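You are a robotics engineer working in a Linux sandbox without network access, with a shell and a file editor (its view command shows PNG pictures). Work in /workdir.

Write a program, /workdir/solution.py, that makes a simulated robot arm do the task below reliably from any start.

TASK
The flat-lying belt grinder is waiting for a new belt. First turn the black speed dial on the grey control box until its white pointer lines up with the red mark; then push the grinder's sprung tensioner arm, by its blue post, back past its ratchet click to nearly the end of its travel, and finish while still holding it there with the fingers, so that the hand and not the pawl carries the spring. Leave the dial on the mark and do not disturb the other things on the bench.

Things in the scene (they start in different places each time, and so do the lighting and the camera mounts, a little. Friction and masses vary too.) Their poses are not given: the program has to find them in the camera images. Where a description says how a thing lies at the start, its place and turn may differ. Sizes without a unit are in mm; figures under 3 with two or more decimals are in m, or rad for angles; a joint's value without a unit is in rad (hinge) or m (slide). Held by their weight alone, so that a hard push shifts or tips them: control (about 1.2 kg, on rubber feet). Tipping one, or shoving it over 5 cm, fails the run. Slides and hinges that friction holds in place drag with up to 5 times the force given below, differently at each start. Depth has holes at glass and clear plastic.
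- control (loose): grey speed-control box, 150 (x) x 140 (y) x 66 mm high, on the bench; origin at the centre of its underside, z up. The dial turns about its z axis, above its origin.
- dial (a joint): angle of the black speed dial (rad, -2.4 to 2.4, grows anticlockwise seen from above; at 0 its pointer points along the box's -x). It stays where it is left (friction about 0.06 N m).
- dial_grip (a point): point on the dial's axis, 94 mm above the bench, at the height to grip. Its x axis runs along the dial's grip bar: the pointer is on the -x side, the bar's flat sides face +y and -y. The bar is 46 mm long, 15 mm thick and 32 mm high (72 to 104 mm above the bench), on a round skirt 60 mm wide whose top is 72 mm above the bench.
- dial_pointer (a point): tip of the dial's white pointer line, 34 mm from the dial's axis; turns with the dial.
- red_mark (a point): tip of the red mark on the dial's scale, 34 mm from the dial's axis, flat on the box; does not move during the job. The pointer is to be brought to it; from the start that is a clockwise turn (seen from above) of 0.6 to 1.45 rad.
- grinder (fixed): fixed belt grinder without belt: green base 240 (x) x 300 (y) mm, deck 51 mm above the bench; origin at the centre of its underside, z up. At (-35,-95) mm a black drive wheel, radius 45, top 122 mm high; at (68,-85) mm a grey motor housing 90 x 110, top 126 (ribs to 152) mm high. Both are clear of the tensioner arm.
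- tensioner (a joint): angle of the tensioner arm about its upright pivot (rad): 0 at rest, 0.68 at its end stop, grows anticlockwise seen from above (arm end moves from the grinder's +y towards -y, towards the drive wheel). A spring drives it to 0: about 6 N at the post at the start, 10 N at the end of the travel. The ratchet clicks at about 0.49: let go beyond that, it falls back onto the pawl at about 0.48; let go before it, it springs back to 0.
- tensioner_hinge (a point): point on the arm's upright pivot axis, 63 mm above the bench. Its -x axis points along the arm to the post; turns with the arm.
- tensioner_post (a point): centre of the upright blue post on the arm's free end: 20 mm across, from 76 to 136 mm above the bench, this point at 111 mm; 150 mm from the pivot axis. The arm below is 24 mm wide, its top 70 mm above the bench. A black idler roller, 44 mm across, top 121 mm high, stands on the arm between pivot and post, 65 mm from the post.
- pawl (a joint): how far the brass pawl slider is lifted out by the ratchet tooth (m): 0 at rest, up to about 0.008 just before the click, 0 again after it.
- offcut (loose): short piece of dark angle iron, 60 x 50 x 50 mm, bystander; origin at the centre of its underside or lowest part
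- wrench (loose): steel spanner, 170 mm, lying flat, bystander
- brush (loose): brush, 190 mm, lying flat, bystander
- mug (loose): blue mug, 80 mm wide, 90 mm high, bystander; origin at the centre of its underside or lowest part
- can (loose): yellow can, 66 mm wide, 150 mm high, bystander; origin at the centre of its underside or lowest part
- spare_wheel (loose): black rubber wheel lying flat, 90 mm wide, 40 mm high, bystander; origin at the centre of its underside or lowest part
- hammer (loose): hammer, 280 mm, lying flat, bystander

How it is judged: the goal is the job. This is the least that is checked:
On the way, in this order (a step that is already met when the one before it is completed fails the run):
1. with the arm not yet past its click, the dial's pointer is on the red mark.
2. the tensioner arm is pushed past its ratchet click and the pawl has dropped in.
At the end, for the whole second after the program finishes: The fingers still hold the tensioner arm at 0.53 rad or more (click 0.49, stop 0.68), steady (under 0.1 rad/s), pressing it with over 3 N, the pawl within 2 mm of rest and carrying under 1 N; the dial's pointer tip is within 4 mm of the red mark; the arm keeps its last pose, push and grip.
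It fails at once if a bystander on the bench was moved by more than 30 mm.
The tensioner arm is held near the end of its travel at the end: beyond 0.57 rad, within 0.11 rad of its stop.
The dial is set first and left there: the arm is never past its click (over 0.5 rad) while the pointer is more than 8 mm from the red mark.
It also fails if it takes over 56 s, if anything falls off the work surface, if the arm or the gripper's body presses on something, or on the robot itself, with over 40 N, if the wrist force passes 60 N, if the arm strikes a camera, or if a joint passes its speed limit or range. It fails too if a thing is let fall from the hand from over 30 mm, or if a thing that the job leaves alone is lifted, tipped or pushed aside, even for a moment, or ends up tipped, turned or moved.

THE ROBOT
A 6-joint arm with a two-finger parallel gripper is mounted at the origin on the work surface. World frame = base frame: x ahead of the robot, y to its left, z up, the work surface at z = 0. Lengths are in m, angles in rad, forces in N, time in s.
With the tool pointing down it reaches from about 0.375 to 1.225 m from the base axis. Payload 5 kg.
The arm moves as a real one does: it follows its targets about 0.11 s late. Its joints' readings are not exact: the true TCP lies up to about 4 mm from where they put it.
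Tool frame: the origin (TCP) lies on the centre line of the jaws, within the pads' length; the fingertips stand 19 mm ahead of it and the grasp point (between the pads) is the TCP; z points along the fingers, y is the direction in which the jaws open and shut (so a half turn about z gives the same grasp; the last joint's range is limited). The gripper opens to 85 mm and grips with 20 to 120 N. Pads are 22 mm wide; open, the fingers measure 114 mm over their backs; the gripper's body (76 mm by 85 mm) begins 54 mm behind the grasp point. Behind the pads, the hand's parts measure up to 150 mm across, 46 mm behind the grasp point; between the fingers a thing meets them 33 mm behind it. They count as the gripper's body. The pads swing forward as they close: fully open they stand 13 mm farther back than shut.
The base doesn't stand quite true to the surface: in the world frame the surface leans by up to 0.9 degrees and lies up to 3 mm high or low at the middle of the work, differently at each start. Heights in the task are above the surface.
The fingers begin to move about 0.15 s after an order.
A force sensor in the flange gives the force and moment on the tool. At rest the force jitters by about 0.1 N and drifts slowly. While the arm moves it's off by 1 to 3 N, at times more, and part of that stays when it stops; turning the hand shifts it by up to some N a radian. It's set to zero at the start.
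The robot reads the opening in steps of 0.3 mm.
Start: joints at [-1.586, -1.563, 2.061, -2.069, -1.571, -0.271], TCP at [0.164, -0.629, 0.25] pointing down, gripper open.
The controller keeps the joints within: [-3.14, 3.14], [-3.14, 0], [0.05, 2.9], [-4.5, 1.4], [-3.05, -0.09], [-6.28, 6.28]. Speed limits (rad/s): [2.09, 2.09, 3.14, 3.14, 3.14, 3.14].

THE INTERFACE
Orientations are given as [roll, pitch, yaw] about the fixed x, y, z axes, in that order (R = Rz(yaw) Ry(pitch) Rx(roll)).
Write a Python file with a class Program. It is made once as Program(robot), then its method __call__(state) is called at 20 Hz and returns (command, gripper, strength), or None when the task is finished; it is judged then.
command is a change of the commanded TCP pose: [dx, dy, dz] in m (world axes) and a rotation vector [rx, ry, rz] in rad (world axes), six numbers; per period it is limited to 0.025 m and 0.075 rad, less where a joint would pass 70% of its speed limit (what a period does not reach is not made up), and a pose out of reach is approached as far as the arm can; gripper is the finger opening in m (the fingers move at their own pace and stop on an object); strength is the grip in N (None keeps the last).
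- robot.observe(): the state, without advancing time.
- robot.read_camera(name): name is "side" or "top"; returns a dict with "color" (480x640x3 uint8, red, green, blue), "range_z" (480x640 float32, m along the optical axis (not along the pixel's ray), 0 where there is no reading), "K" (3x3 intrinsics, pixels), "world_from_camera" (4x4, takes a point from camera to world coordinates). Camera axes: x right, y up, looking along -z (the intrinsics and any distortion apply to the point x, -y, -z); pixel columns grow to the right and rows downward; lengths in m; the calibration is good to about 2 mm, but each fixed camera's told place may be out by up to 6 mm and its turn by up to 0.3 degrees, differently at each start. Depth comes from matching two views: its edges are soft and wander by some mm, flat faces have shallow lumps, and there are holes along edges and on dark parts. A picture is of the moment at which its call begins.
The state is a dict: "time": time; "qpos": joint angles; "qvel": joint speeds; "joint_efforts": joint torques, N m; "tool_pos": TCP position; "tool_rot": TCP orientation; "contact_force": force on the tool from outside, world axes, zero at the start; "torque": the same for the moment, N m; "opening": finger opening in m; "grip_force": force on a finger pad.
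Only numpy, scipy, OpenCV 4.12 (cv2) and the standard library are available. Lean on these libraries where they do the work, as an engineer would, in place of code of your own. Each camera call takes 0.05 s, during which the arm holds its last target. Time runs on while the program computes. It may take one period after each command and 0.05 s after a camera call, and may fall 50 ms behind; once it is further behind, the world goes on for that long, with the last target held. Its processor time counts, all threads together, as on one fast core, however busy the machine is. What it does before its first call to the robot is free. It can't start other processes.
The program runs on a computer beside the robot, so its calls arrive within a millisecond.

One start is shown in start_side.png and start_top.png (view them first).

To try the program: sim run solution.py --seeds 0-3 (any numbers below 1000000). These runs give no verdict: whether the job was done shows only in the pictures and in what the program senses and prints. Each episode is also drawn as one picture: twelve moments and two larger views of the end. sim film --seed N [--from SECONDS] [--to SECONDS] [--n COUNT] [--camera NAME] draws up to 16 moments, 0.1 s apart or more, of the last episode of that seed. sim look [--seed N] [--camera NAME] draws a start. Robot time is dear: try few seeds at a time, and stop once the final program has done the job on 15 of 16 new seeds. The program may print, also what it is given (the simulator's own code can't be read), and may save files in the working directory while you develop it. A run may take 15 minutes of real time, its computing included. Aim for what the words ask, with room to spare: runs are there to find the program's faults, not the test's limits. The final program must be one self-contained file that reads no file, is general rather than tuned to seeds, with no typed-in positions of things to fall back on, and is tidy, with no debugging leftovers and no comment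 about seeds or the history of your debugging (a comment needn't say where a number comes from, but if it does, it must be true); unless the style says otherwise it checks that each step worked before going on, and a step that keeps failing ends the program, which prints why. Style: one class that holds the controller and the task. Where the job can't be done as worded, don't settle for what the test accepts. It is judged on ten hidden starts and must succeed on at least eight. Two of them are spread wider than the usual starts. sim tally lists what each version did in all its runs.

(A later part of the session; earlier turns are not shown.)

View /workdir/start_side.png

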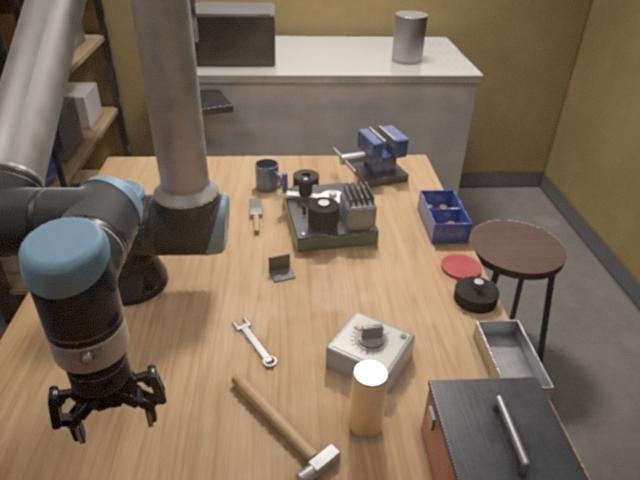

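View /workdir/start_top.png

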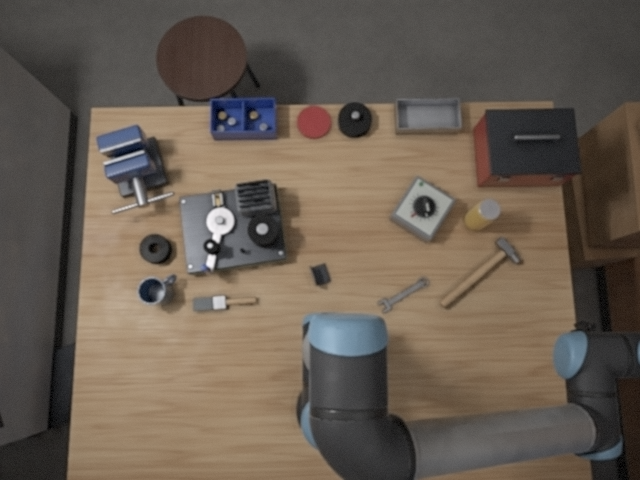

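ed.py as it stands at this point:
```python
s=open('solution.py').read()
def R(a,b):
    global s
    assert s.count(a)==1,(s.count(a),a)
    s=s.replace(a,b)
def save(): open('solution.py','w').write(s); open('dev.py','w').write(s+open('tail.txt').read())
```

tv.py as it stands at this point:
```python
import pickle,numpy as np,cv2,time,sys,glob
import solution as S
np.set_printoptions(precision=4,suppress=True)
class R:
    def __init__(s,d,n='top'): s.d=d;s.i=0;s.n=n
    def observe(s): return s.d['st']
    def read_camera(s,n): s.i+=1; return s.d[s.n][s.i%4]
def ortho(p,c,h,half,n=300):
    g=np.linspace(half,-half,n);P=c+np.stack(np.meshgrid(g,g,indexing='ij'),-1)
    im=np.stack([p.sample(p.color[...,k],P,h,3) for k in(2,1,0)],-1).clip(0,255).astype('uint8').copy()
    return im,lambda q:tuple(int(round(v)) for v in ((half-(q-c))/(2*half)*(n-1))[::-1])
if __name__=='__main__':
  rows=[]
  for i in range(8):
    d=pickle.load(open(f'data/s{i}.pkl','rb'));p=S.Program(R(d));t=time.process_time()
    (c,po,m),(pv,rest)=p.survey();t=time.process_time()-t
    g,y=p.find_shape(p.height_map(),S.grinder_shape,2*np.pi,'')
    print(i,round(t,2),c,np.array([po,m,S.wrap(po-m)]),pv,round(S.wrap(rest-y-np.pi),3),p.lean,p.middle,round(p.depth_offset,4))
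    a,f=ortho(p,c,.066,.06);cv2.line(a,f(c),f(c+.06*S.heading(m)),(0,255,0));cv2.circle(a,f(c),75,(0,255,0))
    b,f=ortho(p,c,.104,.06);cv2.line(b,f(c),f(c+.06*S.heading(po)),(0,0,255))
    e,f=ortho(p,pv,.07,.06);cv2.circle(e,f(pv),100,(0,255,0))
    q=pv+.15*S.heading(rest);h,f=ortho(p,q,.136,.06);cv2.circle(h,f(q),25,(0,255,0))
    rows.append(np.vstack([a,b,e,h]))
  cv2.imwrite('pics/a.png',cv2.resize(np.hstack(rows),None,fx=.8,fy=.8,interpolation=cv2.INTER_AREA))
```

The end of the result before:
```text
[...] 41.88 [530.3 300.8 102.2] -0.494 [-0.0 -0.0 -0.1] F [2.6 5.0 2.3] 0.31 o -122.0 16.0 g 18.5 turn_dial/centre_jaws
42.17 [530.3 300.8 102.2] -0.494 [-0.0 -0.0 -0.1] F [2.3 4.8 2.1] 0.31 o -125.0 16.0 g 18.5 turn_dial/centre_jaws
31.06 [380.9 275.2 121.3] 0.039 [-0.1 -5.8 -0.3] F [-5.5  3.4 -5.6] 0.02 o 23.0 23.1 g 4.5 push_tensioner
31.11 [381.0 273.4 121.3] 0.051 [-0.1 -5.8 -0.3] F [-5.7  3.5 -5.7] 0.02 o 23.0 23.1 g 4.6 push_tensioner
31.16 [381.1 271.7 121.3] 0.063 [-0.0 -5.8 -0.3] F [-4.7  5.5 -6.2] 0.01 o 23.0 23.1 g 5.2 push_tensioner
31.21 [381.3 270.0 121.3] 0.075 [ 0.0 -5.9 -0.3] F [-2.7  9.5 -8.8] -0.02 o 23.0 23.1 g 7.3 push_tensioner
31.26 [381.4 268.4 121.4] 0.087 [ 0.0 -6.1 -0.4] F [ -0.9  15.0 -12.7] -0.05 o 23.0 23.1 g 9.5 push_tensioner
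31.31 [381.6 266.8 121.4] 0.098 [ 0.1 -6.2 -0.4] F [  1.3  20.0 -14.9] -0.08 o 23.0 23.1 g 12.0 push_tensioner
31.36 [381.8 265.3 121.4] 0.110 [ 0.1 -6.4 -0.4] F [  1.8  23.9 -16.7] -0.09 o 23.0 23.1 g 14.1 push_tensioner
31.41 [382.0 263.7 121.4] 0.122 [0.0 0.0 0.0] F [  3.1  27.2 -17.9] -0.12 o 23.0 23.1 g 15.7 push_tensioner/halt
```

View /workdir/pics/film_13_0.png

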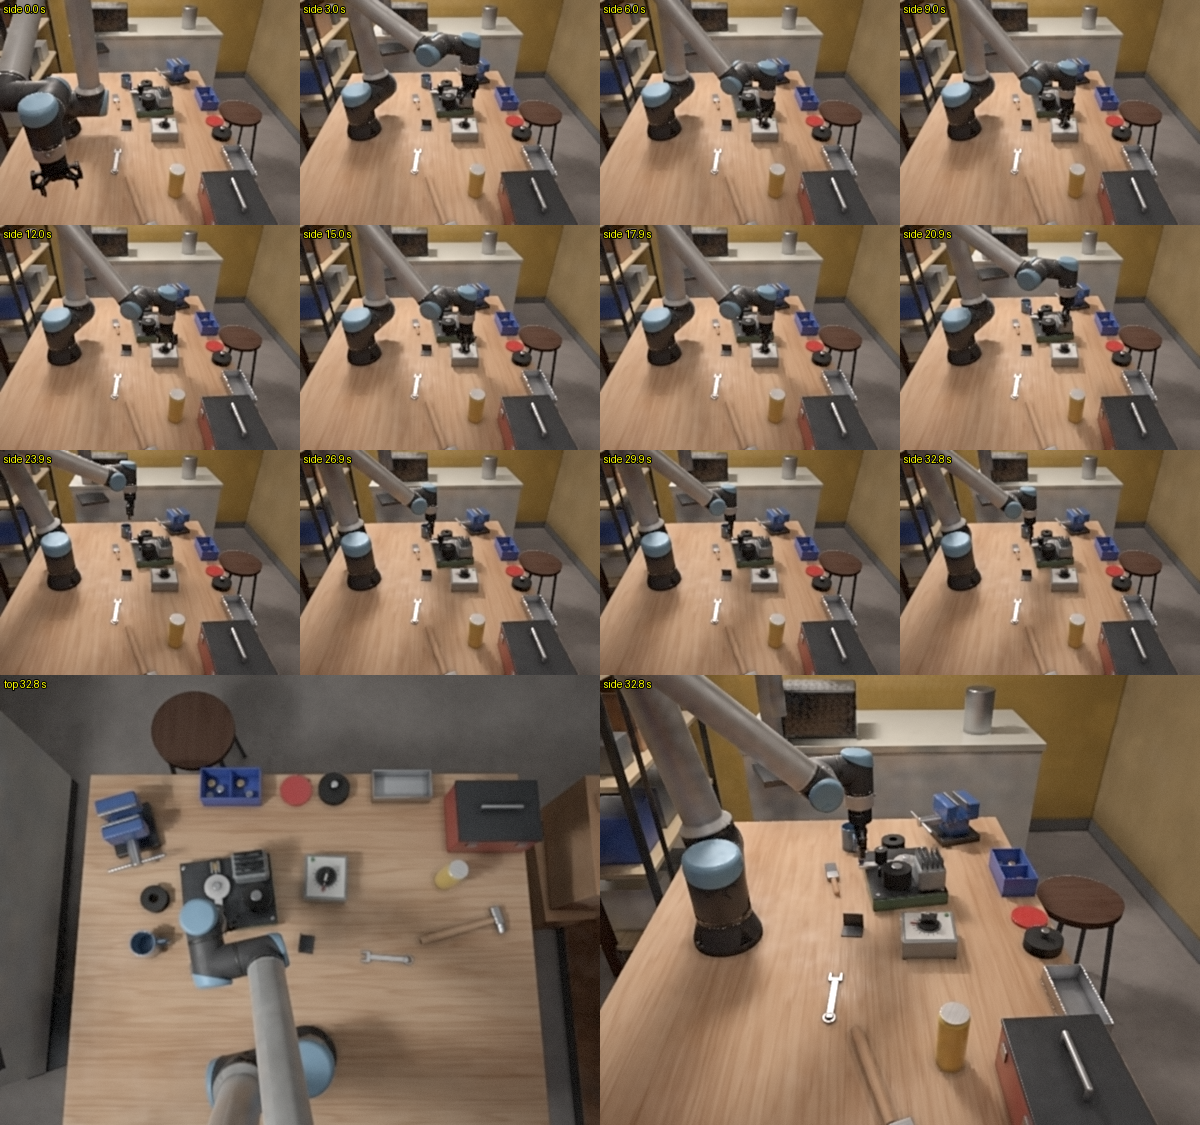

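```bash
cd /workdir; mkdir -p keep; cp data/r*.pkl keep/; python3 - <<'E'
from ed import *
R('(gap < 0.001 and self.state["grip_force"] > 2.0)','self.state["grip_force"] > 5.0')
R('if gap < -0.004:','if self.opening < width - 0.008:')
save()
E
cat solution.py > exp.py; cat >> exp.py <<'E'
_Q=Program
class Program(_Q):
    def task(self):
        _,(pivot,rest)=self.survey()
        yield from self.cage_post(pivot+ARM_LENGTH*heading(rest)+[-0.003,0],rest)
        start = self.target.copy()
        pivot = start[:2] - ARM_LENGTH * heading(rest)
        zero = yield from self.mean_force()
        a=0;r=ARM_LENGTH;dz=0
        while a<0.72 and self.state['time']<32:
            L=self.force-zero;t=L[:2]@heading(rest+a-np.pi/2);rad=L[:2]@heading(rest+a)
            a+=PERIOD*(0.15 if a<0.27 else 0.05)*(t<22)
            if a>0.62 and t>20: break
            r+=self.give_way(rad);dz+=self.give_way(L[2])
            self.target[:2]=pivot+r*heading(rest+a);self.target[3]=start[3]+a
            self.target[2]=self.bench(self.target[:2])+POST_GRIP_HEIGHT+dz
            if len(self.log)%4==0: print(f"{self.state['time']:.1f} {self.pose[3]-start[3]:.3f} t {t:.1f} r {rad:.1f} z {L[2]:.1f} {r*1e3:.1f} {dz*1e3:.1f} g {self.state['grip_force']:.1f}")
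            yield
E
cat tail.txt >> exp.py; sim run exp.py --seeds 0
```

```text
seed 0: ran (33.36 s, 0.26 s of it while the program computed)
  peaks (forces smoothed over 0.04 s; joint_speed as a share of its limit): {'wrist_N': 23.3, 'joint_speed': 0.29}
  printed:
    11.1 0.003 t -0.2 r 0.4 z -0.4 150.0 0.0 g 0.0
    11.3 0.030 t 5.6 r -1.1 z -3.4 150.0 -0.0 g 3.0
    11.5 0.059 t 7.2 r -2.5 z -4.8 150.0 -0.1 g 3.6
    11.7 0.089 t 6.9 r -2.8 z -2.9 150.0 -0.1 g 3.6
    11.9 0.119 t 7.2 r -4.2 z -2.9 149.9 -0.2 g 3.7
    12.1 0.149 t 7.3 r -4.2 z -3.2 149.9 -0.2 g 3.8
    12.3 0.179 t 7.9 r -4.1 z -2.7 149.8 -0.2 g 3.9
    12.5 0.209 t 9.1 r -4.8 z -3.2 149.7 -0.3 g 4.1
    12.7 0.239 t 8.0 r -5.2 z -2.5 149.6 -0.3 g 4.2
    12.9 0.267 t 8.0 r -5.3 z -2.8 149.5 -0.3 g 4.3
    13.1 0.280 t 9.3 r -4.9 z -1.9 149.4 -0.3 g 4.5
    13.3 0.290 t 8.9 r -4.2 z -1.4 149.4 -0.3 g 4.6
    13.5 0.300 t 11.5 r -3.9 z -1.3 149.3 -0.3 g 5.6
    13.7 0.310 t 14.1 r -4.6 z -2.1 149.2 -0.3 g 7.2
    13.9 0.320 t 17.5 r -4.7 z -2.0 149.2 -0.3 g 8.7
    14.1 0.330 t 20.8 r -5.0 z -2.4 149.1 -0.3 g 10.3
    14.3 0.339 t 22.7 r -4.3 z -1.9 149.0 -0.3 g 11.4
    14.5 0.340 t 23.0 r -3.2 z -0.7 149.0 -0.3 g 11.4
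    14.7 0.341 t 22.6 r -2.7 z -0.4 148.9 -0.3 g 11.4
    14.9 0.341 t 22.9 r -2.1 z -0.2 148.9 -0.3 g 11.4
    15.1 0.341 t 22.8 r -2.4 z -0.4 148.9 -0.3 g 11.4
    15.3 0.341 t 22.8 r -2.0 z 0.1 148.9 -0.3 g 11.4
    15.5 0.341 t 22.5 r -1.9 z -0.1 148.9 -0.3 g 11.4
    15.7 0.341 t 22.9 r -2.1 z 0.3 148.9 -0.3 g 11.4
    15.9 0.341 t 23.0 r -1.7 z 0.1 148.9 -0.3 g 11.4
    16.1 0.341 t 22.5 r -1.8 z -0.2 148.9 -0.3 g 11.4
    16.3 0.341 t 22.2 r -1.8 z 0.2 148.9 -0.3 g 11.4
    16.5 0.341 t 22.8 r -1.7 z 0.1 148.9 -0.3 g 11.4
    16.7 0.341 t 22.7 r -2.2 z 0.4 148.9 -0.3 g 11.4
    16.9 0.341 t 22.6 r -2.0 z 0.4 148.9 -0.3 g 11.4
    17.1 0.341 t 22.8 r -1.7 z 0.5 148.9 -0.3 g 11.4
    17.3 0.341 t 22.7 r -1.6 z 0.1 148.9 -0.3 g 11.4
    17.5 0.341 t 22.3 r -1.8 z 0.3 148.9 -0.3 g 11.4
    17.7 0.341 t 22.4 r -1.5 z 0.1 148.9 -0.3 g 11.4
    17.9 0.341 t 22.7 r -1.6 z 0.1 148.9 -0.3 g 11.4
    18.1 0.341 t 22.8 r -1.8 z 0.2 148.9 -0.3 g 11.4
    18.3 0.341 t 22.4 r -1.6 z 0.7 148.9 -0.3 g 11.4
    18.5 0.341 t 22.9 r -1.6 z 0.4 148.9 -0.3 g 11.4
    18.7 0.341 t 22.9 r -1.8 z 0.5 148.9 -0.3 g 11.4
    18.9 0.341 t 22.6 r -1.9 z 0.2 148.9 -0.3 g 11.4
    19.1 0.341 t 22.4 r -1.9 z 0.5 148.9 -0.3 g 11.4
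    19.3 0.341 t 22.6 r -1.9 z 0.2 148.9 -0.3 g 11.4
    19.5 0.341 t 22.4 r -1.8 z 0.3 148.9 -0.3 g 11.4
    19.7 0.341 t 22.8 r -1.6 z 0.6 148.9 -0.3 g 11.4
    19.9 0.341 t 22.6 r -1.8 z 0.2 148.9 -0.3 g 11.4
    20.1 0.341 t 22.4 r -2.1 z 0.3 148.9 -0.3 g 11.4
    20.3 0.341 t 23.0 r -1.6 z 0.4 148.9 -0.3 g 11.4
    20.5 0.341 t 22.8 r -1.9 z 0.2 148.9 -0.3 g 11.4
    20.7 0.341 t 23.0 r -1.8 z 0.2 148.9 -0.3 g 11.4
    20.9 0.341 t 22.9 r -1.8 z 0.4 148.9 -0.3 g 11.4
    21.1 0.341 t 22.4 r -1.6 z 0.6 148.9 -0.3 g 11.4
    21.3 0.341 t 22.6 r -1.5 z -0.0 148.9 -0.3 g 11.4
    21.5 0.341 t 22.9 r -1.6 z 0.3 148.9 -0.3 g 11.4
    21.7 0.341 t 22.7 r -1.7 z 0.2 148.9 -0.3 g 11.4
    21.9 0.341 t 22.7 r -1.7 z 0.4 148.9 -0.3 g 11.4
    22.1 0.341 t 22.7 r -1.8 z 0.2 148.9 -0.3 g 11.4
    22.3 0.341 t 22.6 r -1.7 z 0.2 148.9 -0.3 g 11.4
    22.5 0.341 t 23.0 r -1.7 z 0.5 148.9 -0.3 g 11.4
    22.7 0.341 t 22.9 r -2.2 z 0.5 148.9 -0.3 g 11.4
    22.9 0.341 t 23.0 r -1.5 z 0.3 148.9 -0.3 g 11.4
    23.1 0.341 t 22.7 r -1.8 z 0.4 148.9 -0.3 g 11.4
    23.3 0.341 t 23.0 r -1.8 z 0.4 148.9 -0.3 g 11.4
    23.5 0.341 t 22.7 r -1.8 z 0.6 148.9 -0.3 g 11.4
    23.7 0.341 t 22.8 r -1.6 z 0.1 148.9 -0.3 g 11.4
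    23.9 0.341 t 22.5 r -2.0 z 0.6 148.9 -0.3 g 11.4
    24.1 0.341 t 22.9 r -1.8 z 0.7 148.9 -0.3 g 11.4
    24.3 0.341 t 22.6 r -1.4 z 0.3 148.9 -0.3 g 11.4
    24.5 0.341 t 22.4 r -1.7 z 0.6 148.9 -0.3 g 11.4
    24.7 0.341 t 22.5 r -1.7 z 0.3 148.9 -0.3 g 11.4
    24.9 0.341 t 22.7 r -1.4 z 0.5 148.9 -0.3 g 11.4
    25.1 0.341 t 22.7 r -1.5 z 0.0 148.9 -0.3 g 11.4
    25.3 0.341 t 22.6 r -1.8 z 0.8 148.9 -0.3 g 11.4
    25.5 0.341 t 22.5 r -1.7 z 0.7 148.9 -0.3 g 11.4
    25.7 0.341 t 22.6 r -1.2 z 0.2 148.9 -0.3 g 11.4
    25.9 0.341 t 22.7 r -1.4 z 0.6 148.9 -0.3 g 11.4
    26.1 0.341 t 22.5 r -1.8 z 0.7 148.9 -0.3 g 11.4
    26.3 0.341 t 22.4 r -1.7 z 0.2 148.9 -0.3 g 11.4
    26.5 0.341 t 22.6 r -1.7 z 0.4 148.9 -0.3 g 11.4
    26.7 0.341 t 22.5 r -1.9 z 0.1 148.9 -0.3 g 11.4
    26.9 0.341 t 22.8 r -1.6 z 0.2 148.9 -0.3 g 11.4
    27.1 0.341 t 22.7 r -1.7 z 0.5 148.9 -0.3 g 11.4
    27.3 0.341 t 22.5 r -1.5 z 0.4 148.9 -0.3 g 11.4
    27.5 0.341 t 23.1 r -2.1 z 0.7 148.9 -0.3 g 11.4
    27.7 0.341 t 22.8 r -1.3 z 0.9 148.9 -0.3 g 11.4
    27.9 0.341 t 22.4 r -1.6 z 0.4 148.9 -0.3 g 11.4
    28.1 0.341 t 22.6 r -1.6 z 0.1 148.9 -0.3 g 11.4
    28.3 0.341 t 22.5 r -1.6 z 0.4 148.9 -0.3 g 11.4
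    28.5 0.341 t 22.7 r -1.6 z 0.5 148.9 -0.3 g 11.4
    28.7 0.341 t 22.6 r -1.5 z 0.1 148.9 -0.3 g 11.4
    28.9 0.341 t 22.8 r -1.5 z 0.5 148.9 -0.3 g 11.4
    29.1 0.341 t 22.5 r -1.4 z 0.7 148.9 -0.3 g 11.4
    29.3 0.341 t 22.9 r -1.6 z 0.7 148.9 -0.3 g 11.4
    29.5 0.341 t 22.9 r -1.4 z 0.4 148.9 -0.3 g 11.4
    29.7 0.341 t 22.7 r -1.7 z 0.7 148.9 -0.3 g 11.4
    29.9 0.341 t 22.8 r -1.7 z 0.2 148.9 -0.3 g 11.4
    30.1 0.341 t 22.3 r -1.6 z 0.2 148.9 -0.3 g 11.4
    30.3 0.341 t 22.6 r -1.6 z 0.5 148.9 -0.3 g 11.4
    30.5 0.341 t 22.6 r -1.4 z 0.1 148.9 -0.3 g 11.4
    30.7 0.341 t 22.7 r -1.6 z 0.2 148.9 -0.3 g 11.4
    30.9 0.341 t 22.7 r -1.3 z 0.6 148.9 -0.3 g 11.4
    31.1 0.341 t 22.6 r -1.7 z 0.4 148.9 -0.3 g 11.4
    31.3 0.341 t 22.7 r -2.0 z 0.6 148.9 -0.3 g 11.4
    31.5 0.341 t 22.9 r -1.7 z 0.7 148.9 -0.3 g 11.4
    31.7 0.341 t 22.6 r -1.5 z 0.3 148.9 -0.3 g 11.4
    31.9 0.341 t 22.3 r -1.9 z 0.2 148.9 -0.3 g 11.4
    KEY 2108683
seed 0 drawn, picture: /workdir/pics/film_14_0.png
1 run
```

```bash
cd /workdir; sed -i "s/(t<22)/(t<40)/; s/\['time'\]<32/['time']<23/" exp.py; sim run exp.py --seeds 0,2 || sim run exp.py --seeds 0
```

```text
seed 0: ran (22.56 s, 0.26 s of it while the program computed)
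  peaks (forces smoothed over 0.04 s; joint_speed as a share of its limit): {'wrist_N': 30.66, 'joint_speed': 0.29}
  printed:
    11.1 0.003 t -0.2 r 0.4 z -0.4 150.0 0.0 g 0.0
    11.3 0.030 t 5.6 r -1.1 z -3.4 150.0 -0.0 g 3.0
    11.5 0.059 t 7.2 r -2.5 z -4.8 150.0 -0.1 g 3.6
    11.7 0.089 t 6.9 r -2.8 z -2.9 150.0 -0.1 g 3.6
    11.9 0.119 t 7.2 r -4.2 z -2.9 149.9 -0.2 g 3.7
    12.1 0.149 t 7.3 r -4.2 z -3.2 149.9 -0.2 g 3.8
    12.3 0.179 t 7.9 r -4.1 z -2.7 149.8 -0.2 g 3.9
    12.5 0.209 t 9.1 r -4.8 z -3.2 149.7 -0.3 g 4.1
    12.7 0.239 t 8.0 r -5.2 z -2.5 149.6 -0.3 g 4.2
    12.9 0.267 t 8.0 r -5.3 z -2.8 149.5 -0.3 g 4.3
    13.1 0.280 t 9.3 r -4.9 z -1.9 149.4 -0.3 g 4.5
    13.3 0.290 t 8.9 r -4.2 z -1.4 149.4 -0.3 g 4.6
    13.5 0.300 t 11.5 r -3.9 z -1.3 149.3 -0.3 g 5.6
    13.7 0.310 t 14.1 r -4.6 z -2.1 149.2 -0.3 g 7.2
    13.9 0.320 t 17.5 r -4.7 z -2.0 149.2 -0.3 g 8.7
    14.1 0.330 t 20.8 r -5.0 z -2.4 149.1 -0.3 g 10.3
    14.3 0.340 t 23.5 r -4.6 z -2.1 149.0 -0.3 g 11.7
    14.5 0.350 t 8.4 r -1.7 z 2.6 149.0 -0.3 g 4.2
    14.7 0.360 t 8.8 r -2.2 z 1.4 149.0 -0.3 g 4.5
    14.9 0.370 t 8.4 r -2.4 z 0.7 149.0 -0.3 g 4.3
    15.1 0.380 t 9.2 r -3.3 z 0.7 148.9 -0.3 g 4.4
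    15.3 0.390 t 8.8 r -3.3 z 0.4 148.9 -0.3 g 4.5
    15.5 0.400 t 8.5 r -3.5 z 0.4 148.8 -0.3 g 4.4
    15.7 0.410 t 8.9 r -4.5 z 1.0 148.8 -0.3 g 4.4
    15.9 0.420 t 9.2 r -3.6 z 0.5 148.7 -0.3 g 4.3
    16.1 0.430 t 8.5 r -3.5 z 0.8 148.7 -0.3 g 4.3
    16.3 0.440 t 7.8 r -3.3 z 1.2 148.6 -0.3 g 4.2
    16.5 0.450 t 8.5 r -4.0 z 0.9 148.6 -0.3 g 4.1
    16.7 0.460 t 8.6 r -4.0 z 1.1 148.5 -0.3 g 4.1
    16.9 0.470 t 7.7 r -4.4 z 1.1 148.5 -0.3 g 4.1
    17.1 0.480 t 8.4 r -3.9 z 2.1 148.4 -0.3 g 4.1
    17.3 0.490 t 8.2 r -3.3 z 1.0 148.4 -0.3 g 4.2
    17.5 0.500 t 7.6 r -3.8 z 0.8 148.3 -0.3 g 4.2
    17.7 0.510 t 8.1 r -3.2 z 0.9 148.3 -0.3 g 4.1
    17.9 0.520 t 9.2 r -4.4 z 0.7 148.2 -0.3 g 4.4
    18.1 0.530 t 9.0 r -4.4 z 1.4 148.1 -0.3 g 4.5
    18.3 0.540 t 8.5 r -4.1 z 2.0 148.1 -0.3 g 4.5
    18.5 0.550 t 9.2 r -4.1 z 2.0 148.0 -0.3 g 4.6
    18.7 0.560 t 9.4 r -4.5 z 2.0 147.9 -0.3 g 4.6
    18.9 0.570 t 8.7 r -4.6 z 1.9 147.9 -0.3 g 4.6
    19.1 0.580 t 8.7 r -4.0 z 2.4 147.8 -0.3 g 4.6
    19.3 0.590 t 9.3 r -4.0 z 1.9 147.7 -0.3 g 4.7
    19.5 0.600 t 9.0 r -4.4 z 2.2 147.7 -0.3 g 4.7
    19.7 0.610 t 9.6 r -4.1 z 2.8 147.6 -0.3 g 4.7
    19.9 0.620 t 9.3 r -4.2 z 2.3 147.5 -0.3 g 4.8
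    20.1 0.630 t 9.0 r -4.8 z 2.3 147.4 -0.3 g 4.8
    20.3 0.640 t 10.1 r -4.4 z 2.2 147.4 -0.3 g 4.8
    20.5 0.650 t 9.5 r -4.5 z 2.0 147.3 -0.3 g 4.9
    20.7 0.660 t 9.8 r -4.7 z 1.8 147.2 -0.3 g 4.9
    20.9 0.670 t 9.8 r -4.1 z 2.2 147.2 -0.3 g 4.9
    21.1 0.680 t 14.5 r -4.9 z 4.2 147.1 -0.2 g 7.5
    KEY 2108683
seed 2: ran (22.19 s, 0.24 s of it while the program computed)
  peaks (forces smoothed over 0.04 s; joint_speed as a share of its limit): {'wrist_N': 31.95, 'joint_speed': 0.29}
  printed:
    10.9 0.003 t 0.1 r -0.1 z 0.6 150.0 0.0 g 0.0
    11.1 0.030 t 6.2 r -0.5 z -3.3 150.0 -0.0 g 3.1
    11.3 0.059 t 7.7 r -1.0 z -3.7 150.0 -0.1 g 3.7
    11.5 0.089 t 6.8 r -1.4 z -3.8 150.0 -0.1 g 3.6
    11.7 0.119 t 7.0 r -2.1 z -3.2 150.0 -0.2 g 3.7
    11.9 0.149 t 7.3 r -2.9 z -3.1 150.0 -0.2 g 3.9
    12.1 0.179 t 7.9 r -3.0 z -3.2 149.9 -0.2 g 4.0
    12.3 0.209 t 7.8 r -3.8 z -3.2 149.9 -0.3 g 4.1
    12.5 0.239 t 7.4 r -4.3 z -3.0 149.8 -0.3 g 4.3
    12.7 0.267 t 7.9 r -4.0 z -1.9 149.8 -0.3 g 4.4
    12.9 0.280 t 9.2 r -3.0 z -1.9 149.7 -0.3 g 4.4
    13.1 0.290 t 8.9 r -3.4 z -2.0 149.7 -0.3 g 4.4
    13.3 0.300 t 12.2 r -3.8 z -2.7 149.6 -0.3 g 6.0
    13.5 0.310 t 15.1 r -3.9 z -4.0 149.6 -0.4 g 7.7
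    13.7 0.320 t 18.3 r -4.0 z -4.2 149.5 -0.4 g 9.3
    13.9 0.330 t 21.5 r -3.3 z -4.0 149.5 -0.5 g 10.9
    14.1 0.340 t 23.9 r -3.1 z -3.3 149.4 -0.5 g 12.2
    14.3 0.350 t 8.2 r -0.2 z 3.4 149.4 -0.5 g 4.2
    14.5 0.360 t 8.7 r -1.4 z 3.1 149.4 -0.5 g 4.5
    14.7 0.370 t 8.5 r -2.2 z 2.1 149.4 -0.5 g 4.3
    14.9 0.380 t 8.7 r -2.2 z 1.4 149.4 -0.5 g 4.3
    15.1 0.390 t 8.8 r -1.9 z 1.3 149.4 -0.5 g 4.3
    15.3 0.400 t 8.3 r -3.0 z 1.4 149.4 -0.5 g 4.4
    15.5 0.410 t 8.8 r -3.3 z 1.9 149.4 -0.5 g 4.4
    15.7 0.420 t 8.8 r -3.6 z 1.3 149.3 -0.5 g 4.4
    15.9 0.430 t 8.5 r -3.6 z 1.4 149.3 -0.5 g 4.2
    16.1 0.440 t 8.5 r -3.3 z 1.7 149.2 -0.5 g 4.2
    16.3 0.450 t 7.9 r -4.0 z 1.2 149.2 -0.5 g 4.1
    16.5 0.460 t 7.4 r -3.8 z 1.2 149.1 -0.5 g 4.0
    16.7 0.470 t 7.4 r -3.5 z 1.4 149.1 -0.5 g 4.1
    16.9 0.480 t 7.2 r -3.2 z 1.8 149.0 -0.5 g 4.1
    17.1 0.490 t 8.0 r -3.7 z 1.6 149.0 -0.5 g 4.2
    17.3 0.500 t 8.2 r -3.8 z 1.4 148.9 -0.5 g 4.2
    17.5 0.510 t 8.0 r -4.0 z 1.1 148.9 -0.5 g 4.3
    17.7 0.520 t 8.3 r -3.8 z 1.7 148.8 -0.5 g 4.5
    17.9 0.530 t 8.7 r -3.7 z 1.4 148.8 -0.5 g 4.5
    18.1 0.540 t 8.5 r -4.3 z 1.8 148.7 -0.5 g 4.5
    18.3 0.550 t 9.0 r -4.1 z 2.3 148.6 -0.5 g 4.6
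    18.5 0.560 t 9.0 r -3.7 z 2.1 148.6 -0.5 g 4.6
    18.7 0.570 t 8.5 r -4.2 z 2.5 148.5 -0.5 g 4.6
    18.9 0.580 t 9.2 r -4.0 z 2.0 148.5 -0.5 g 4.7
    19.1 0.590 t 8.6 r -3.7 z 1.7 148.4 -0.5 g 4.7
    19.3 0.600 t 8.9 r -3.9 z 2.3 148.3 -0.4 g 4.7
    19.5 0.610 t 9.1 r -4.0 z 1.5 148.3 -0.4 g 4.8
    19.7 0.620 t 8.8 r -3.7 z 1.9 148.2 -0.4 g 4.8
    19.9 0.630 t 9.3 r -3.6 z 1.7 148.2 -0.4 g 4.8
    20.1 0.640 t 9.4 r -4.1 z 2.1 148.1 -0.4 g 4.9
    20.3 0.650 t 8.9 r -3.9 z 2.1 148.0 -0.4 g 4.9
    20.5 0.660 t 9.7 r -4.3 z 2.1 148.0 -0.4 g 4.9
    20.7 0.670 t 10.7 r -4.7 z 1.9 147.9 -0.4 g 5.5
    KEY 2001120
seed 0 drawn, picture: /workdir/pics/film_16_0.png
seed 2 drawn, picture: /workdir/pics/film_16_2.png
2 run
```

```bash
cd /workdir; cat > t2.py <<'E'
from tv import *
rows=[]
for k in (2108683,2129922,2001120):
    d=pickle.load(open(f'keep/r{k}.pkl','rb'));L=d['log']
    ends=[L[i][0] for i in range(len(L)-1) if L[i][3]=='turn_dial/wait' and L[i+1][3]!=L[i][3]]
    ps=[l[0] for l in L if l[3].startswith('push')]
    for j,(n,r) in enumerate(d['ev']):
        p=S.Program(R(dict(top=d['fr'][n-4:n],st=L[0][0])));(c,po,m),(pv,rest)=p.survey()
        print(k,j,c,np.array([po,m]),'post',pv+.15*S.heading(rest),round(rest,3),'' if j==0 else (ends[j-1]['tool_pos'],S.wrap(ends[j-1]['tool_rot'][2]+np.pi)))
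        if j==1:
            e,f=ortho(p,pv+.06*S.heading(rest),.07,.11,500);cv2.circle(e,f(pv),91,(0,255,0))
            for s in(-.012,.012): o=s*S.heading(rest+np.pi/2);cv2.line(e,f(pv+o),f(pv+o+.15*S.heading(rest)),(0,255,0))
            y=ends[0]['tool_rot'][2]+np.pi
            a,f=ortho(p,c,.066,.06,500);cv2.line(a,f(c),f(c+.06*S.heading(y)),(0,255,0));cv2.circle(a,f(c),137,(0,255,0))
            b,f=ortho(p,c,.104,.06,500);cv2.line(b,f(c),f(c+.06*S.heading(y)),(0,0,255))
            q=S.Program(R(dict(top=[d['side'][1]]*4,st=L[0][0])));q.look();q.middle=p.middle;q.lean=p.lean
            g,f=ortho(q,c,.066,.06,500)
            rows.append(np.hstack([e,a,b,g]))
    if ps: print('  felt post',ps[0]['tool_pos'])
cv2.imwrite('pics/a.png',np.vstack(rows))
E
python3 t2.py
```

View /workdir/pics/a.png

```text
2108683 0 [ 0.5685 -0.0668] [-2.3716  2.883 ] post [0.3911 0.3202] 2.902 
Traceback (most recent call last):
  File "/workdir/t2.py", line 8, in <module>
    p=S.Program(R(dict(top=d['fr'][n-4:n],st=L[0][0])));(c,po,m),(pv,rest)=p.survey()
                                                                           ~~~~~~~~^^
  File "/workdir/solution.py", line 342, in survey
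    raise last
  File "/workdir/solution.py", line 338, in survey
    grinder = self.find_shape(heights, grinder_shape, 2 * np.pi, "grinder")
  File "/workdir/solution.py", line 406, in find_shape
    raise Failure(f"the {name} is not found")
solution.Failure: the grinder is not found
```

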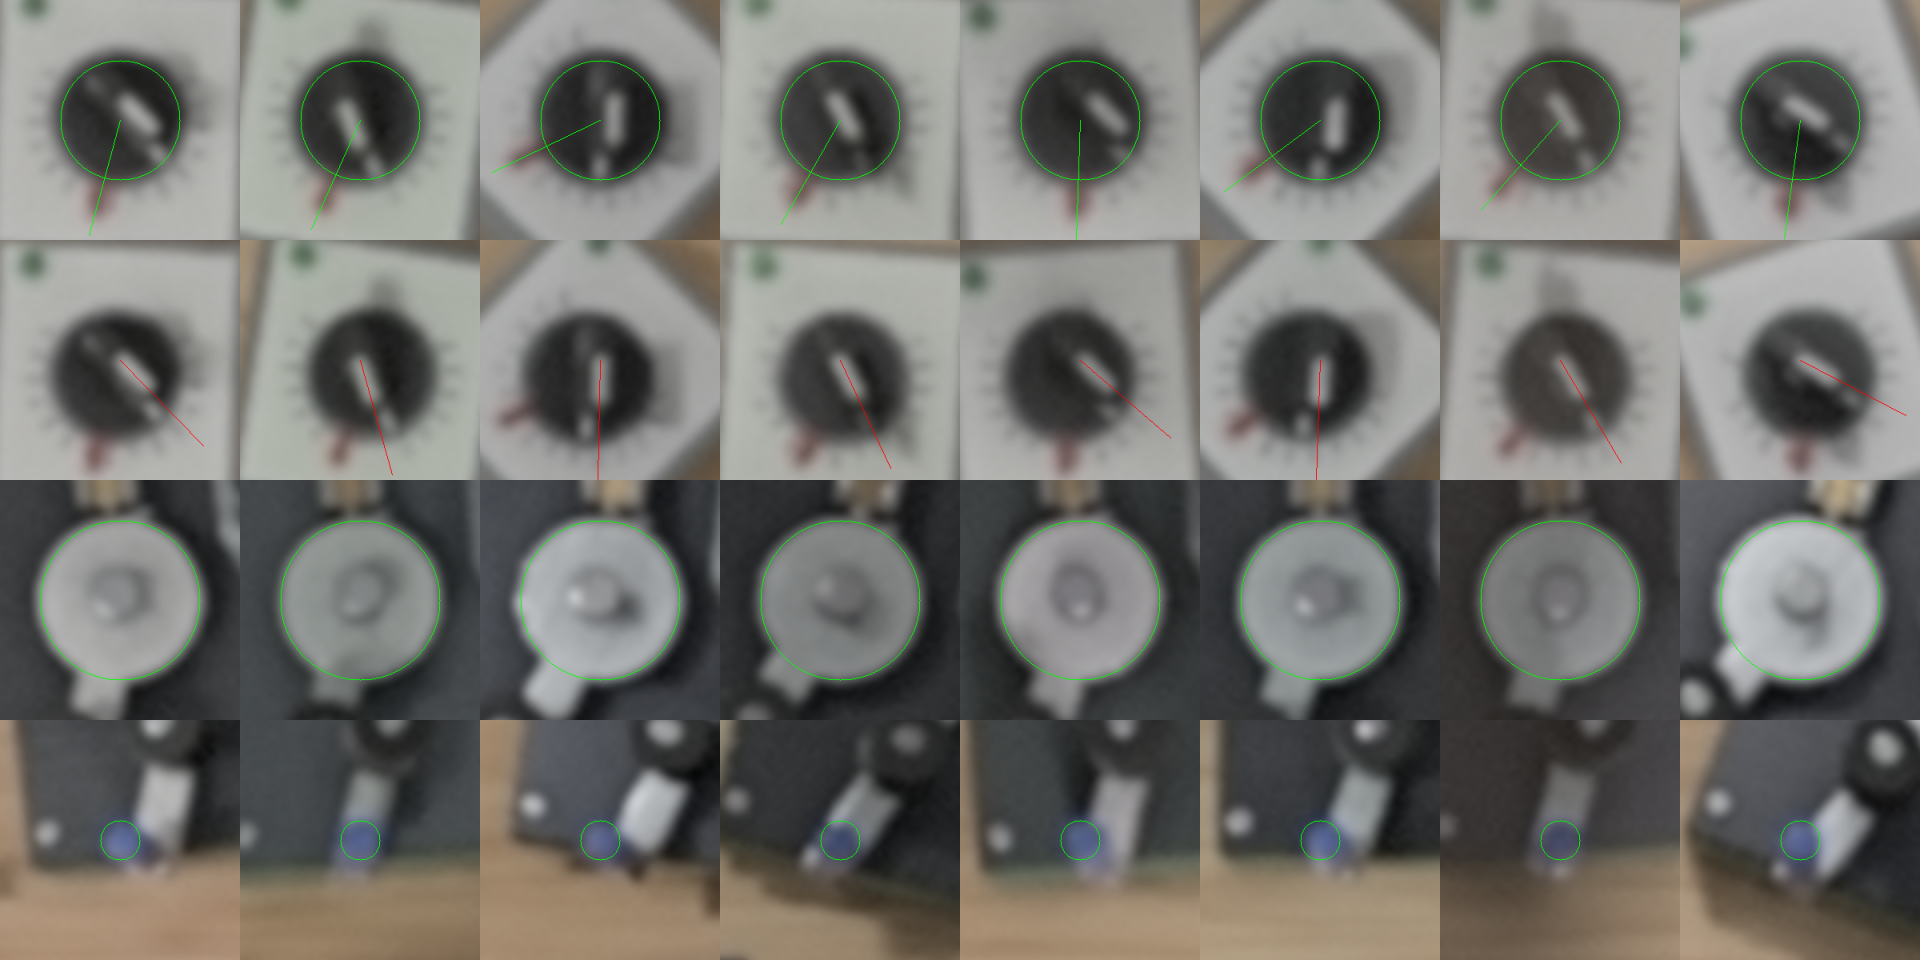

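```bash
cd /workdir; python3 - <<'E'
s=open('t2.py').read()
s=s.replace("p=S.Program(R(dict(top=d['fr'][n-4:n],st=L[0][0])));(c,po,m),(pv,rest)=p.survey()",
"p0=S.Program(R(dict(top=d['fr'][:4],st=L[0][0])));(c,po,m),(pv,rest)=p0.survey();import copy;p=copy.copy(p0);p.robot=R(dict(top=d['fr'][n-4:n]));p.look();c,po,m=p.read_dial(c)").replace("ortho(p,pv","ortho(p0,pv")
open('t2.py','w').write(s)
E
python3 t2.py
```

View /workdir/pics/a.png

```text
2108683 0 [ 0.5685 -0.0668] [-2.3731  2.8832] post [0.3911 0.3202] 2.902 
2108683 1 [ 0.5687 -0.0663] [2.8717 2.8943] post [0.3911 0.3202] 2.902 (array([ 0.5637, -0.0641,  0.1006]), np.float64(2.8830267964178082))
  felt post [0.3846 0.3163 0.121 ]
2129922 0 [0.527  0.3083] [-2.8653  2.7229] post [ 0.462  -0.0535] 2.881 
2129922 1 [0.5267 0.3081] [2.6476 2.7197] post [ 0.462  -0.0535] 2.881 (array([0.5303, 0.3008, 0.1024]), np.float64(2.7236736889390913))
2001120 0 [ 0.6247 -0.2398] [3.1275 2.0226] post [0.3767 0.3202] 2.657 
2001120 1 [ 0.6246 -0.2399] [1.9374 2.0218] post [0.3767 0.3202] 2.657 (array([ 0.6174, -0.2372,  0.0987]), np.float64(2.0244029969826514))
2001120 2 [ 0.6244 -0.2396] [1.9665 2.0229] post [0.3767 0.3202] 2.657 (array([ 0.6173, -0.2373,  0.0988]), np.float64(2.021838241890647))
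  felt post [0.3668 0.3172 0.1204]
```

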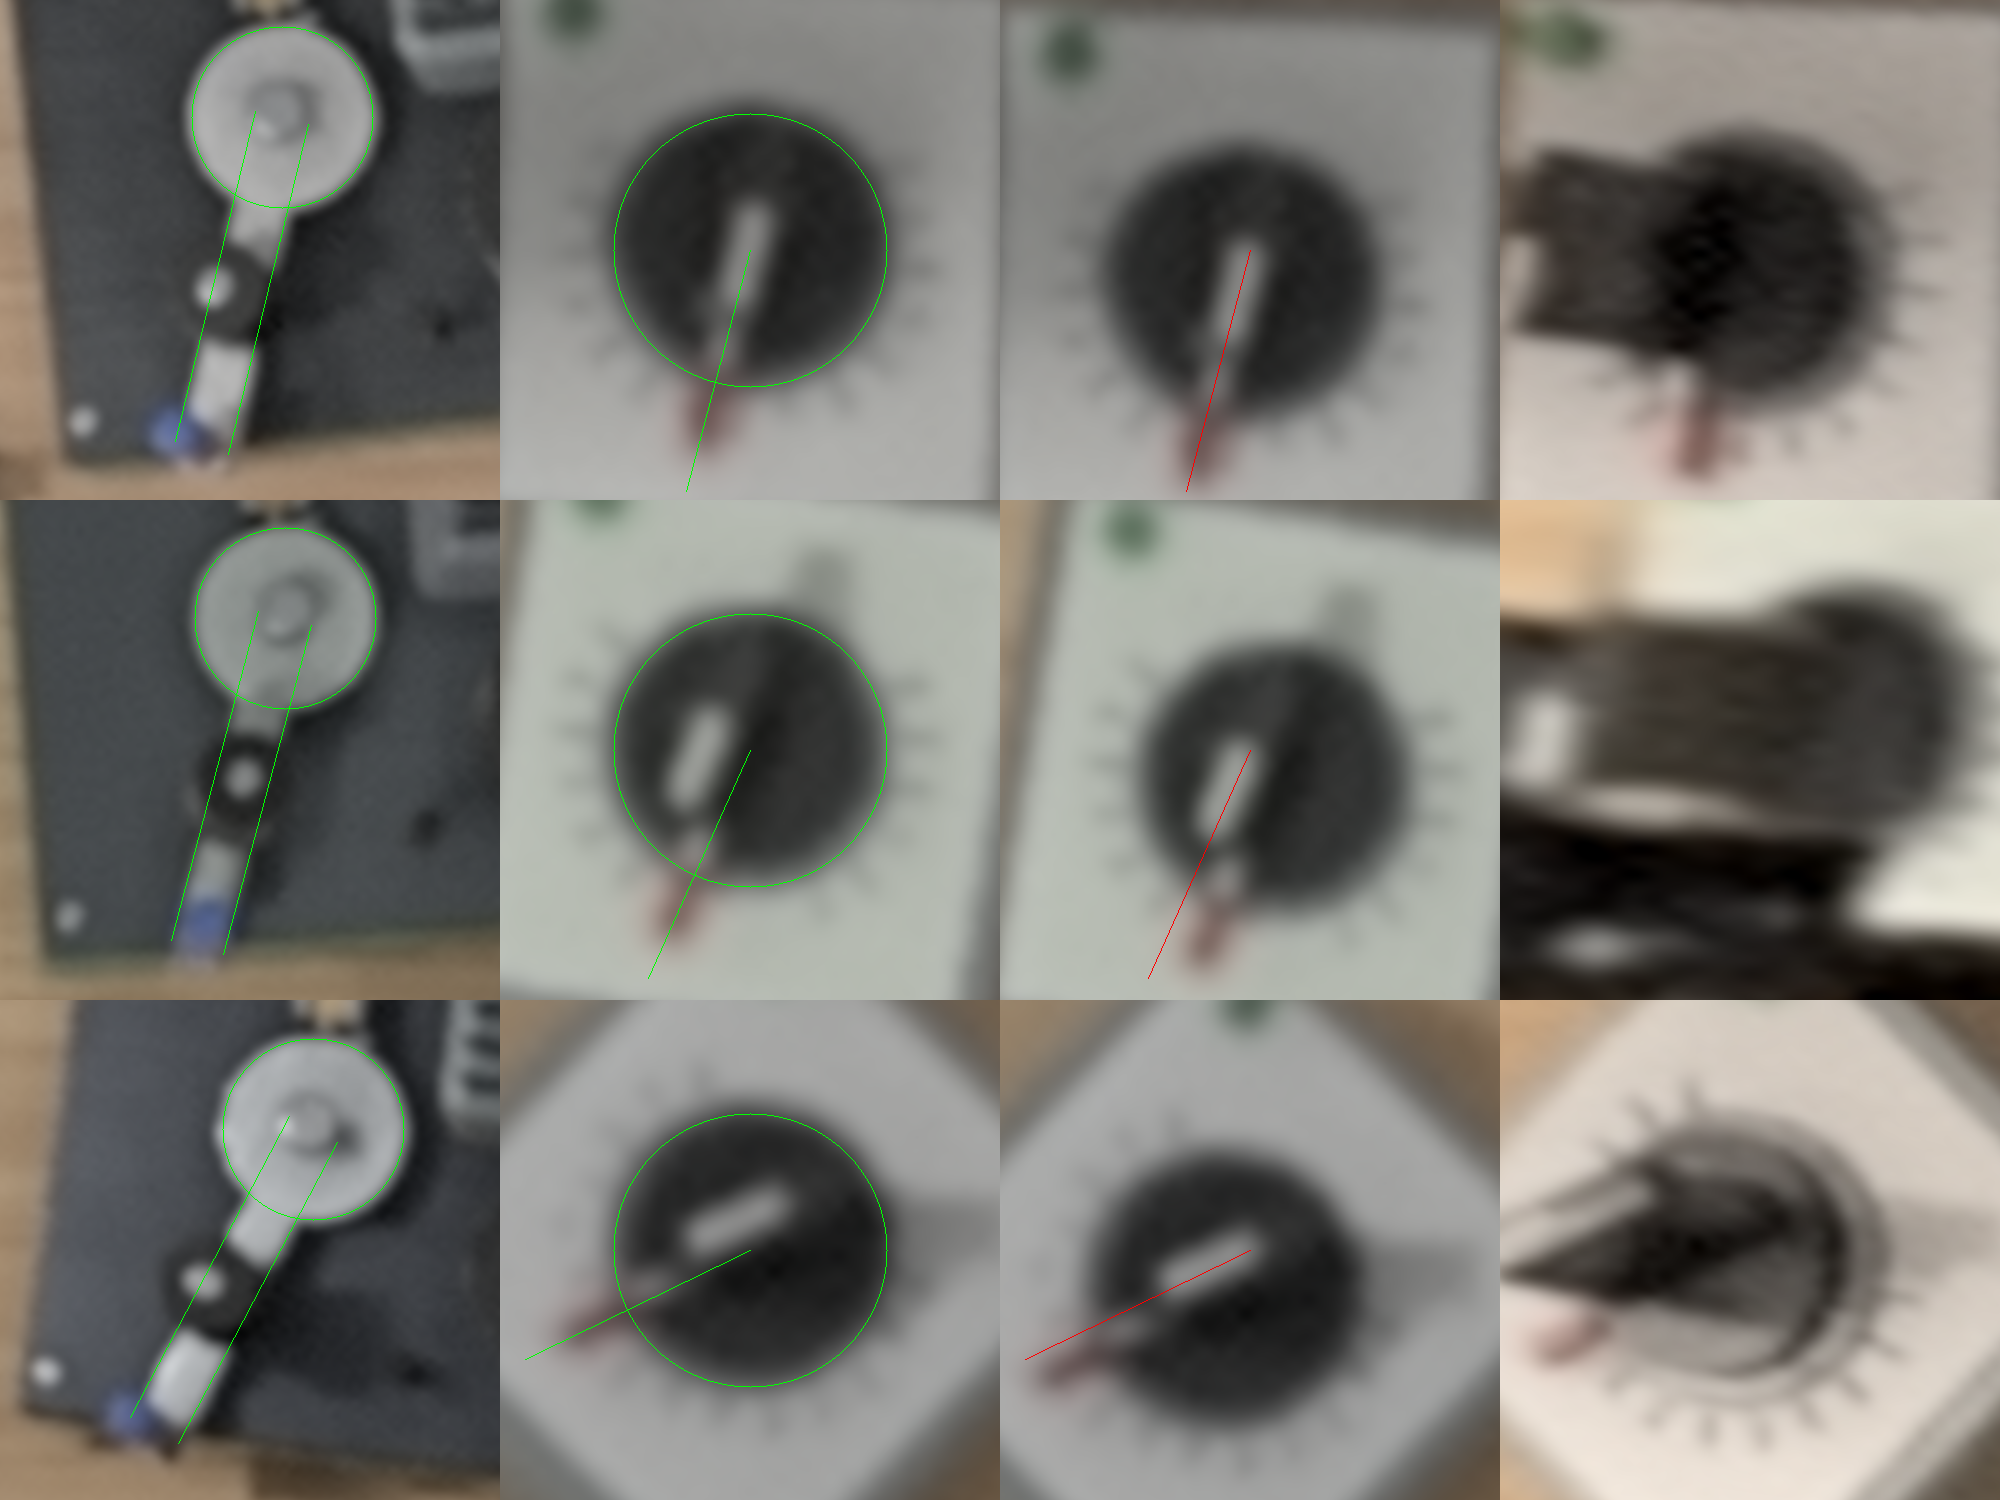

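```bash
cd /workdir; python3 - <<'E'
import ed
from ed import R,save
R('SKIRT_RADIUS, SKIRT_TOP = 0.030, 0.072','COLLAR_RADIUS = 0.033    # the dark ring on the box round the dial\'s skirt')
R('SKIRT_RADIUS, (BOX_TOP + SKIRT_TOP) / 2,','COLLAR_RADIUS, BOX_TOP + DECAL,')
R('DECK_SIZE, DECK_TOP =','DECAL = 0.001            # allowance for rings and marks that stand proud of their face\nDECK_SIZE, DECK_TOP =')
R('''        mark = self.find_peak(angles, profile(redness, 0.036, 0.048, BOX_TOP), 0.04, "red mark")
        pointer = self.find_peak(angles, profile(self.grey, 0.008, 0.018, BAR_TOP), 20, "pointer")
        return centre, pointer, mark
''','''        mark = self.find_peak(angles, profile(redness, 0.036, 0.048, BOX_TOP), 0.04, "red mark")
        pointer = self.find_peak(angles, profile(self.grey, 0.012, 0.020, BAR_TOP), 20, "pointer")
        return centre, pointer, mark
''')
R('self.sample(image, rays, height).mean','self.sample(image, rays, height + DECAL).mean')
R('''        blueness = (blue - np.maximum(red, green)) / (blue + 10)
        profile = self.sample(np.maximum(blueness, 0), arc, POST_TOP - 0.01).mean(axis=1)
        return pivot, self.find_peak(angles, profile, 0.06, "blue post")''','''        blueness = np.maximum(blue - np.maximum(red, green), 0)
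        profile = self.sample(blueness, arc, POST_TOP).mean(axis=1)
        return pivot, self.find_peak(angles, profile, 5, "blue post")''')
s=ed.s
a=s.index('        start = self.target.copy()\n        pivot');b=s.index('        yield from self.grip(POST_WIDTH, 30')
R(s[a:b],'''        pivot = self.target[:2] - ARM_LENGTH * heading(rest)
        radius, height, yaw = ARM_LENGTH, POST_GRIP_HEIGHT, self.target[3]
        zero = yield from self.mean_force()
        for angle in np.linspace(0, HOLD_ANGLE, round(HOLD_ANGLE / PUSH_SPEED / PERIOD)):
            outward = heading(rest + angle)
            load = self.force - zero
            if np.linalg.norm(load) > JAM_FORCE:
                yield from self.halt(f"the tensioner jams at {angle:.2f} rad")
            radius += self.give_way(load[:2] @ outward)
            height += self.give_way(load[2])
            place = pivot + radius * outward
            self.target = np.array([*place, self.bench(place) + height, yaw + angle])
            yield
''')
R('HOLD_ANGLE = 0.63\n','PUSH_SPEED = 0.10       # rad/s; the tight spot before the click resists more when hurried\nHOLD_ANGLE = 0.625\n')
save()
E
python3 t2.py | cut -c1-200; sim run dev.py --seeds 1-4
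```

```text
2108683 0 [ 0.569  -0.0669] [-2.4141  2.8848] post [0.3906 0.3178] 2.918 
2108683 1 [ 0.5692 -0.0664] [2.8778 2.8959] post [0.3906 0.3178] 2.918 (array([ 0.5637, -0.0641,  0.1006]), np.float64(2.8830267964178082))
  felt post [0.3846 0.3163 0.121 ]
2129922 0 [0.5274 0.3086] [-2.8324  2.7398] post [ 0.462  -0.0534] 2.88 
2129922 1 [0.5271 0.3084] [2.7139 2.7376] post [ 0.462  -0.0534] 2.88 (array([0.5303, 0.3008, 0.1024]), np.float64(2.7236736889390913))
2001120 0 [ 0.6253 -0.2402] [3.0925 2.0347] post [0.3758 0.3184] 2.67 
2001120 1 [ 0.6251 -0.2402] [1.9798 2.0336] post [0.3758 0.3184] 2.67 (array([ 0.6174, -0.2372,  0.0987]), np.float64(2.0244029969826514))
2001120 2 [ 0.6248 -0.24  ] [2.0107 2.0343] post [0.3758 0.3184] 2.67 (array([ 0.6173, -0.2373,  0.0988]), np.float64(2.021838241890647))
  felt post [0.3668 0.3172 0.1204]
seed 1: ran (39.48 s, 0.28 s of it while the program computed)
  peaks (forces smoothed over 0.04 s; joint_speed as a share of its limit): {'wrist_N': 27.01, 'joint_speed': 0.42}
  printed:
    Pointer seen -0.014 rad from the mark
    Holding the tensioner at 0.621 rad against 10.4 N
    KEY 2129922
seed 2: ran (37.59 s, 0.24 s of it while the program computed)
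  peaks (forces smoothed over 0.04 s; joint_speed as a share of its limit): {'wrist_N': 27.53, 'joint_speed': 0.42}
  printed:
    Pointer seen -0.015 rad from the mark
    Holding the tensioner at 0.622 rad against 10.1 N
    KEY 2001120
seed 3: ran (55.87 s, 0.27 s of it while the program computed)
  peaks (forces smoothed over 0.04 s; joint_speed as a share of its limit): {'wrist_N': 8.12, 'joint_speed': 0.42}
  printed:
    Pointer seen -0.075 rad from the mark
    Pointer seen -0.073 rad from the mark
    Pointer seen -0.062 rad from the mark
    Stopped: out of time
    KEY 1933663
seed 4: ran (37.63 s, 0.28 s of it while the program computed)
  peaks (forces smoothed over 0.04 s; joint_speed as a share of its limit): {'wrist_N': 25.88, 'joint_speed': 0.42}
  printed:
    Pointer seen +0.012 rad from the mark
    Holding the tensioner at 0.622 rad against 10.4 N
    KEY 2082620
seed 1 drawn, picture: /workdir/pics/film_20_1.png
seed 2 drawn, picture: /workdir/pics/film_20_2.png
seed 3 drawn, picture: /workdir/pics/film_20_3.png
seed 4 drawn, picture: /workdir/pics/film_20_4.png
4 run
```

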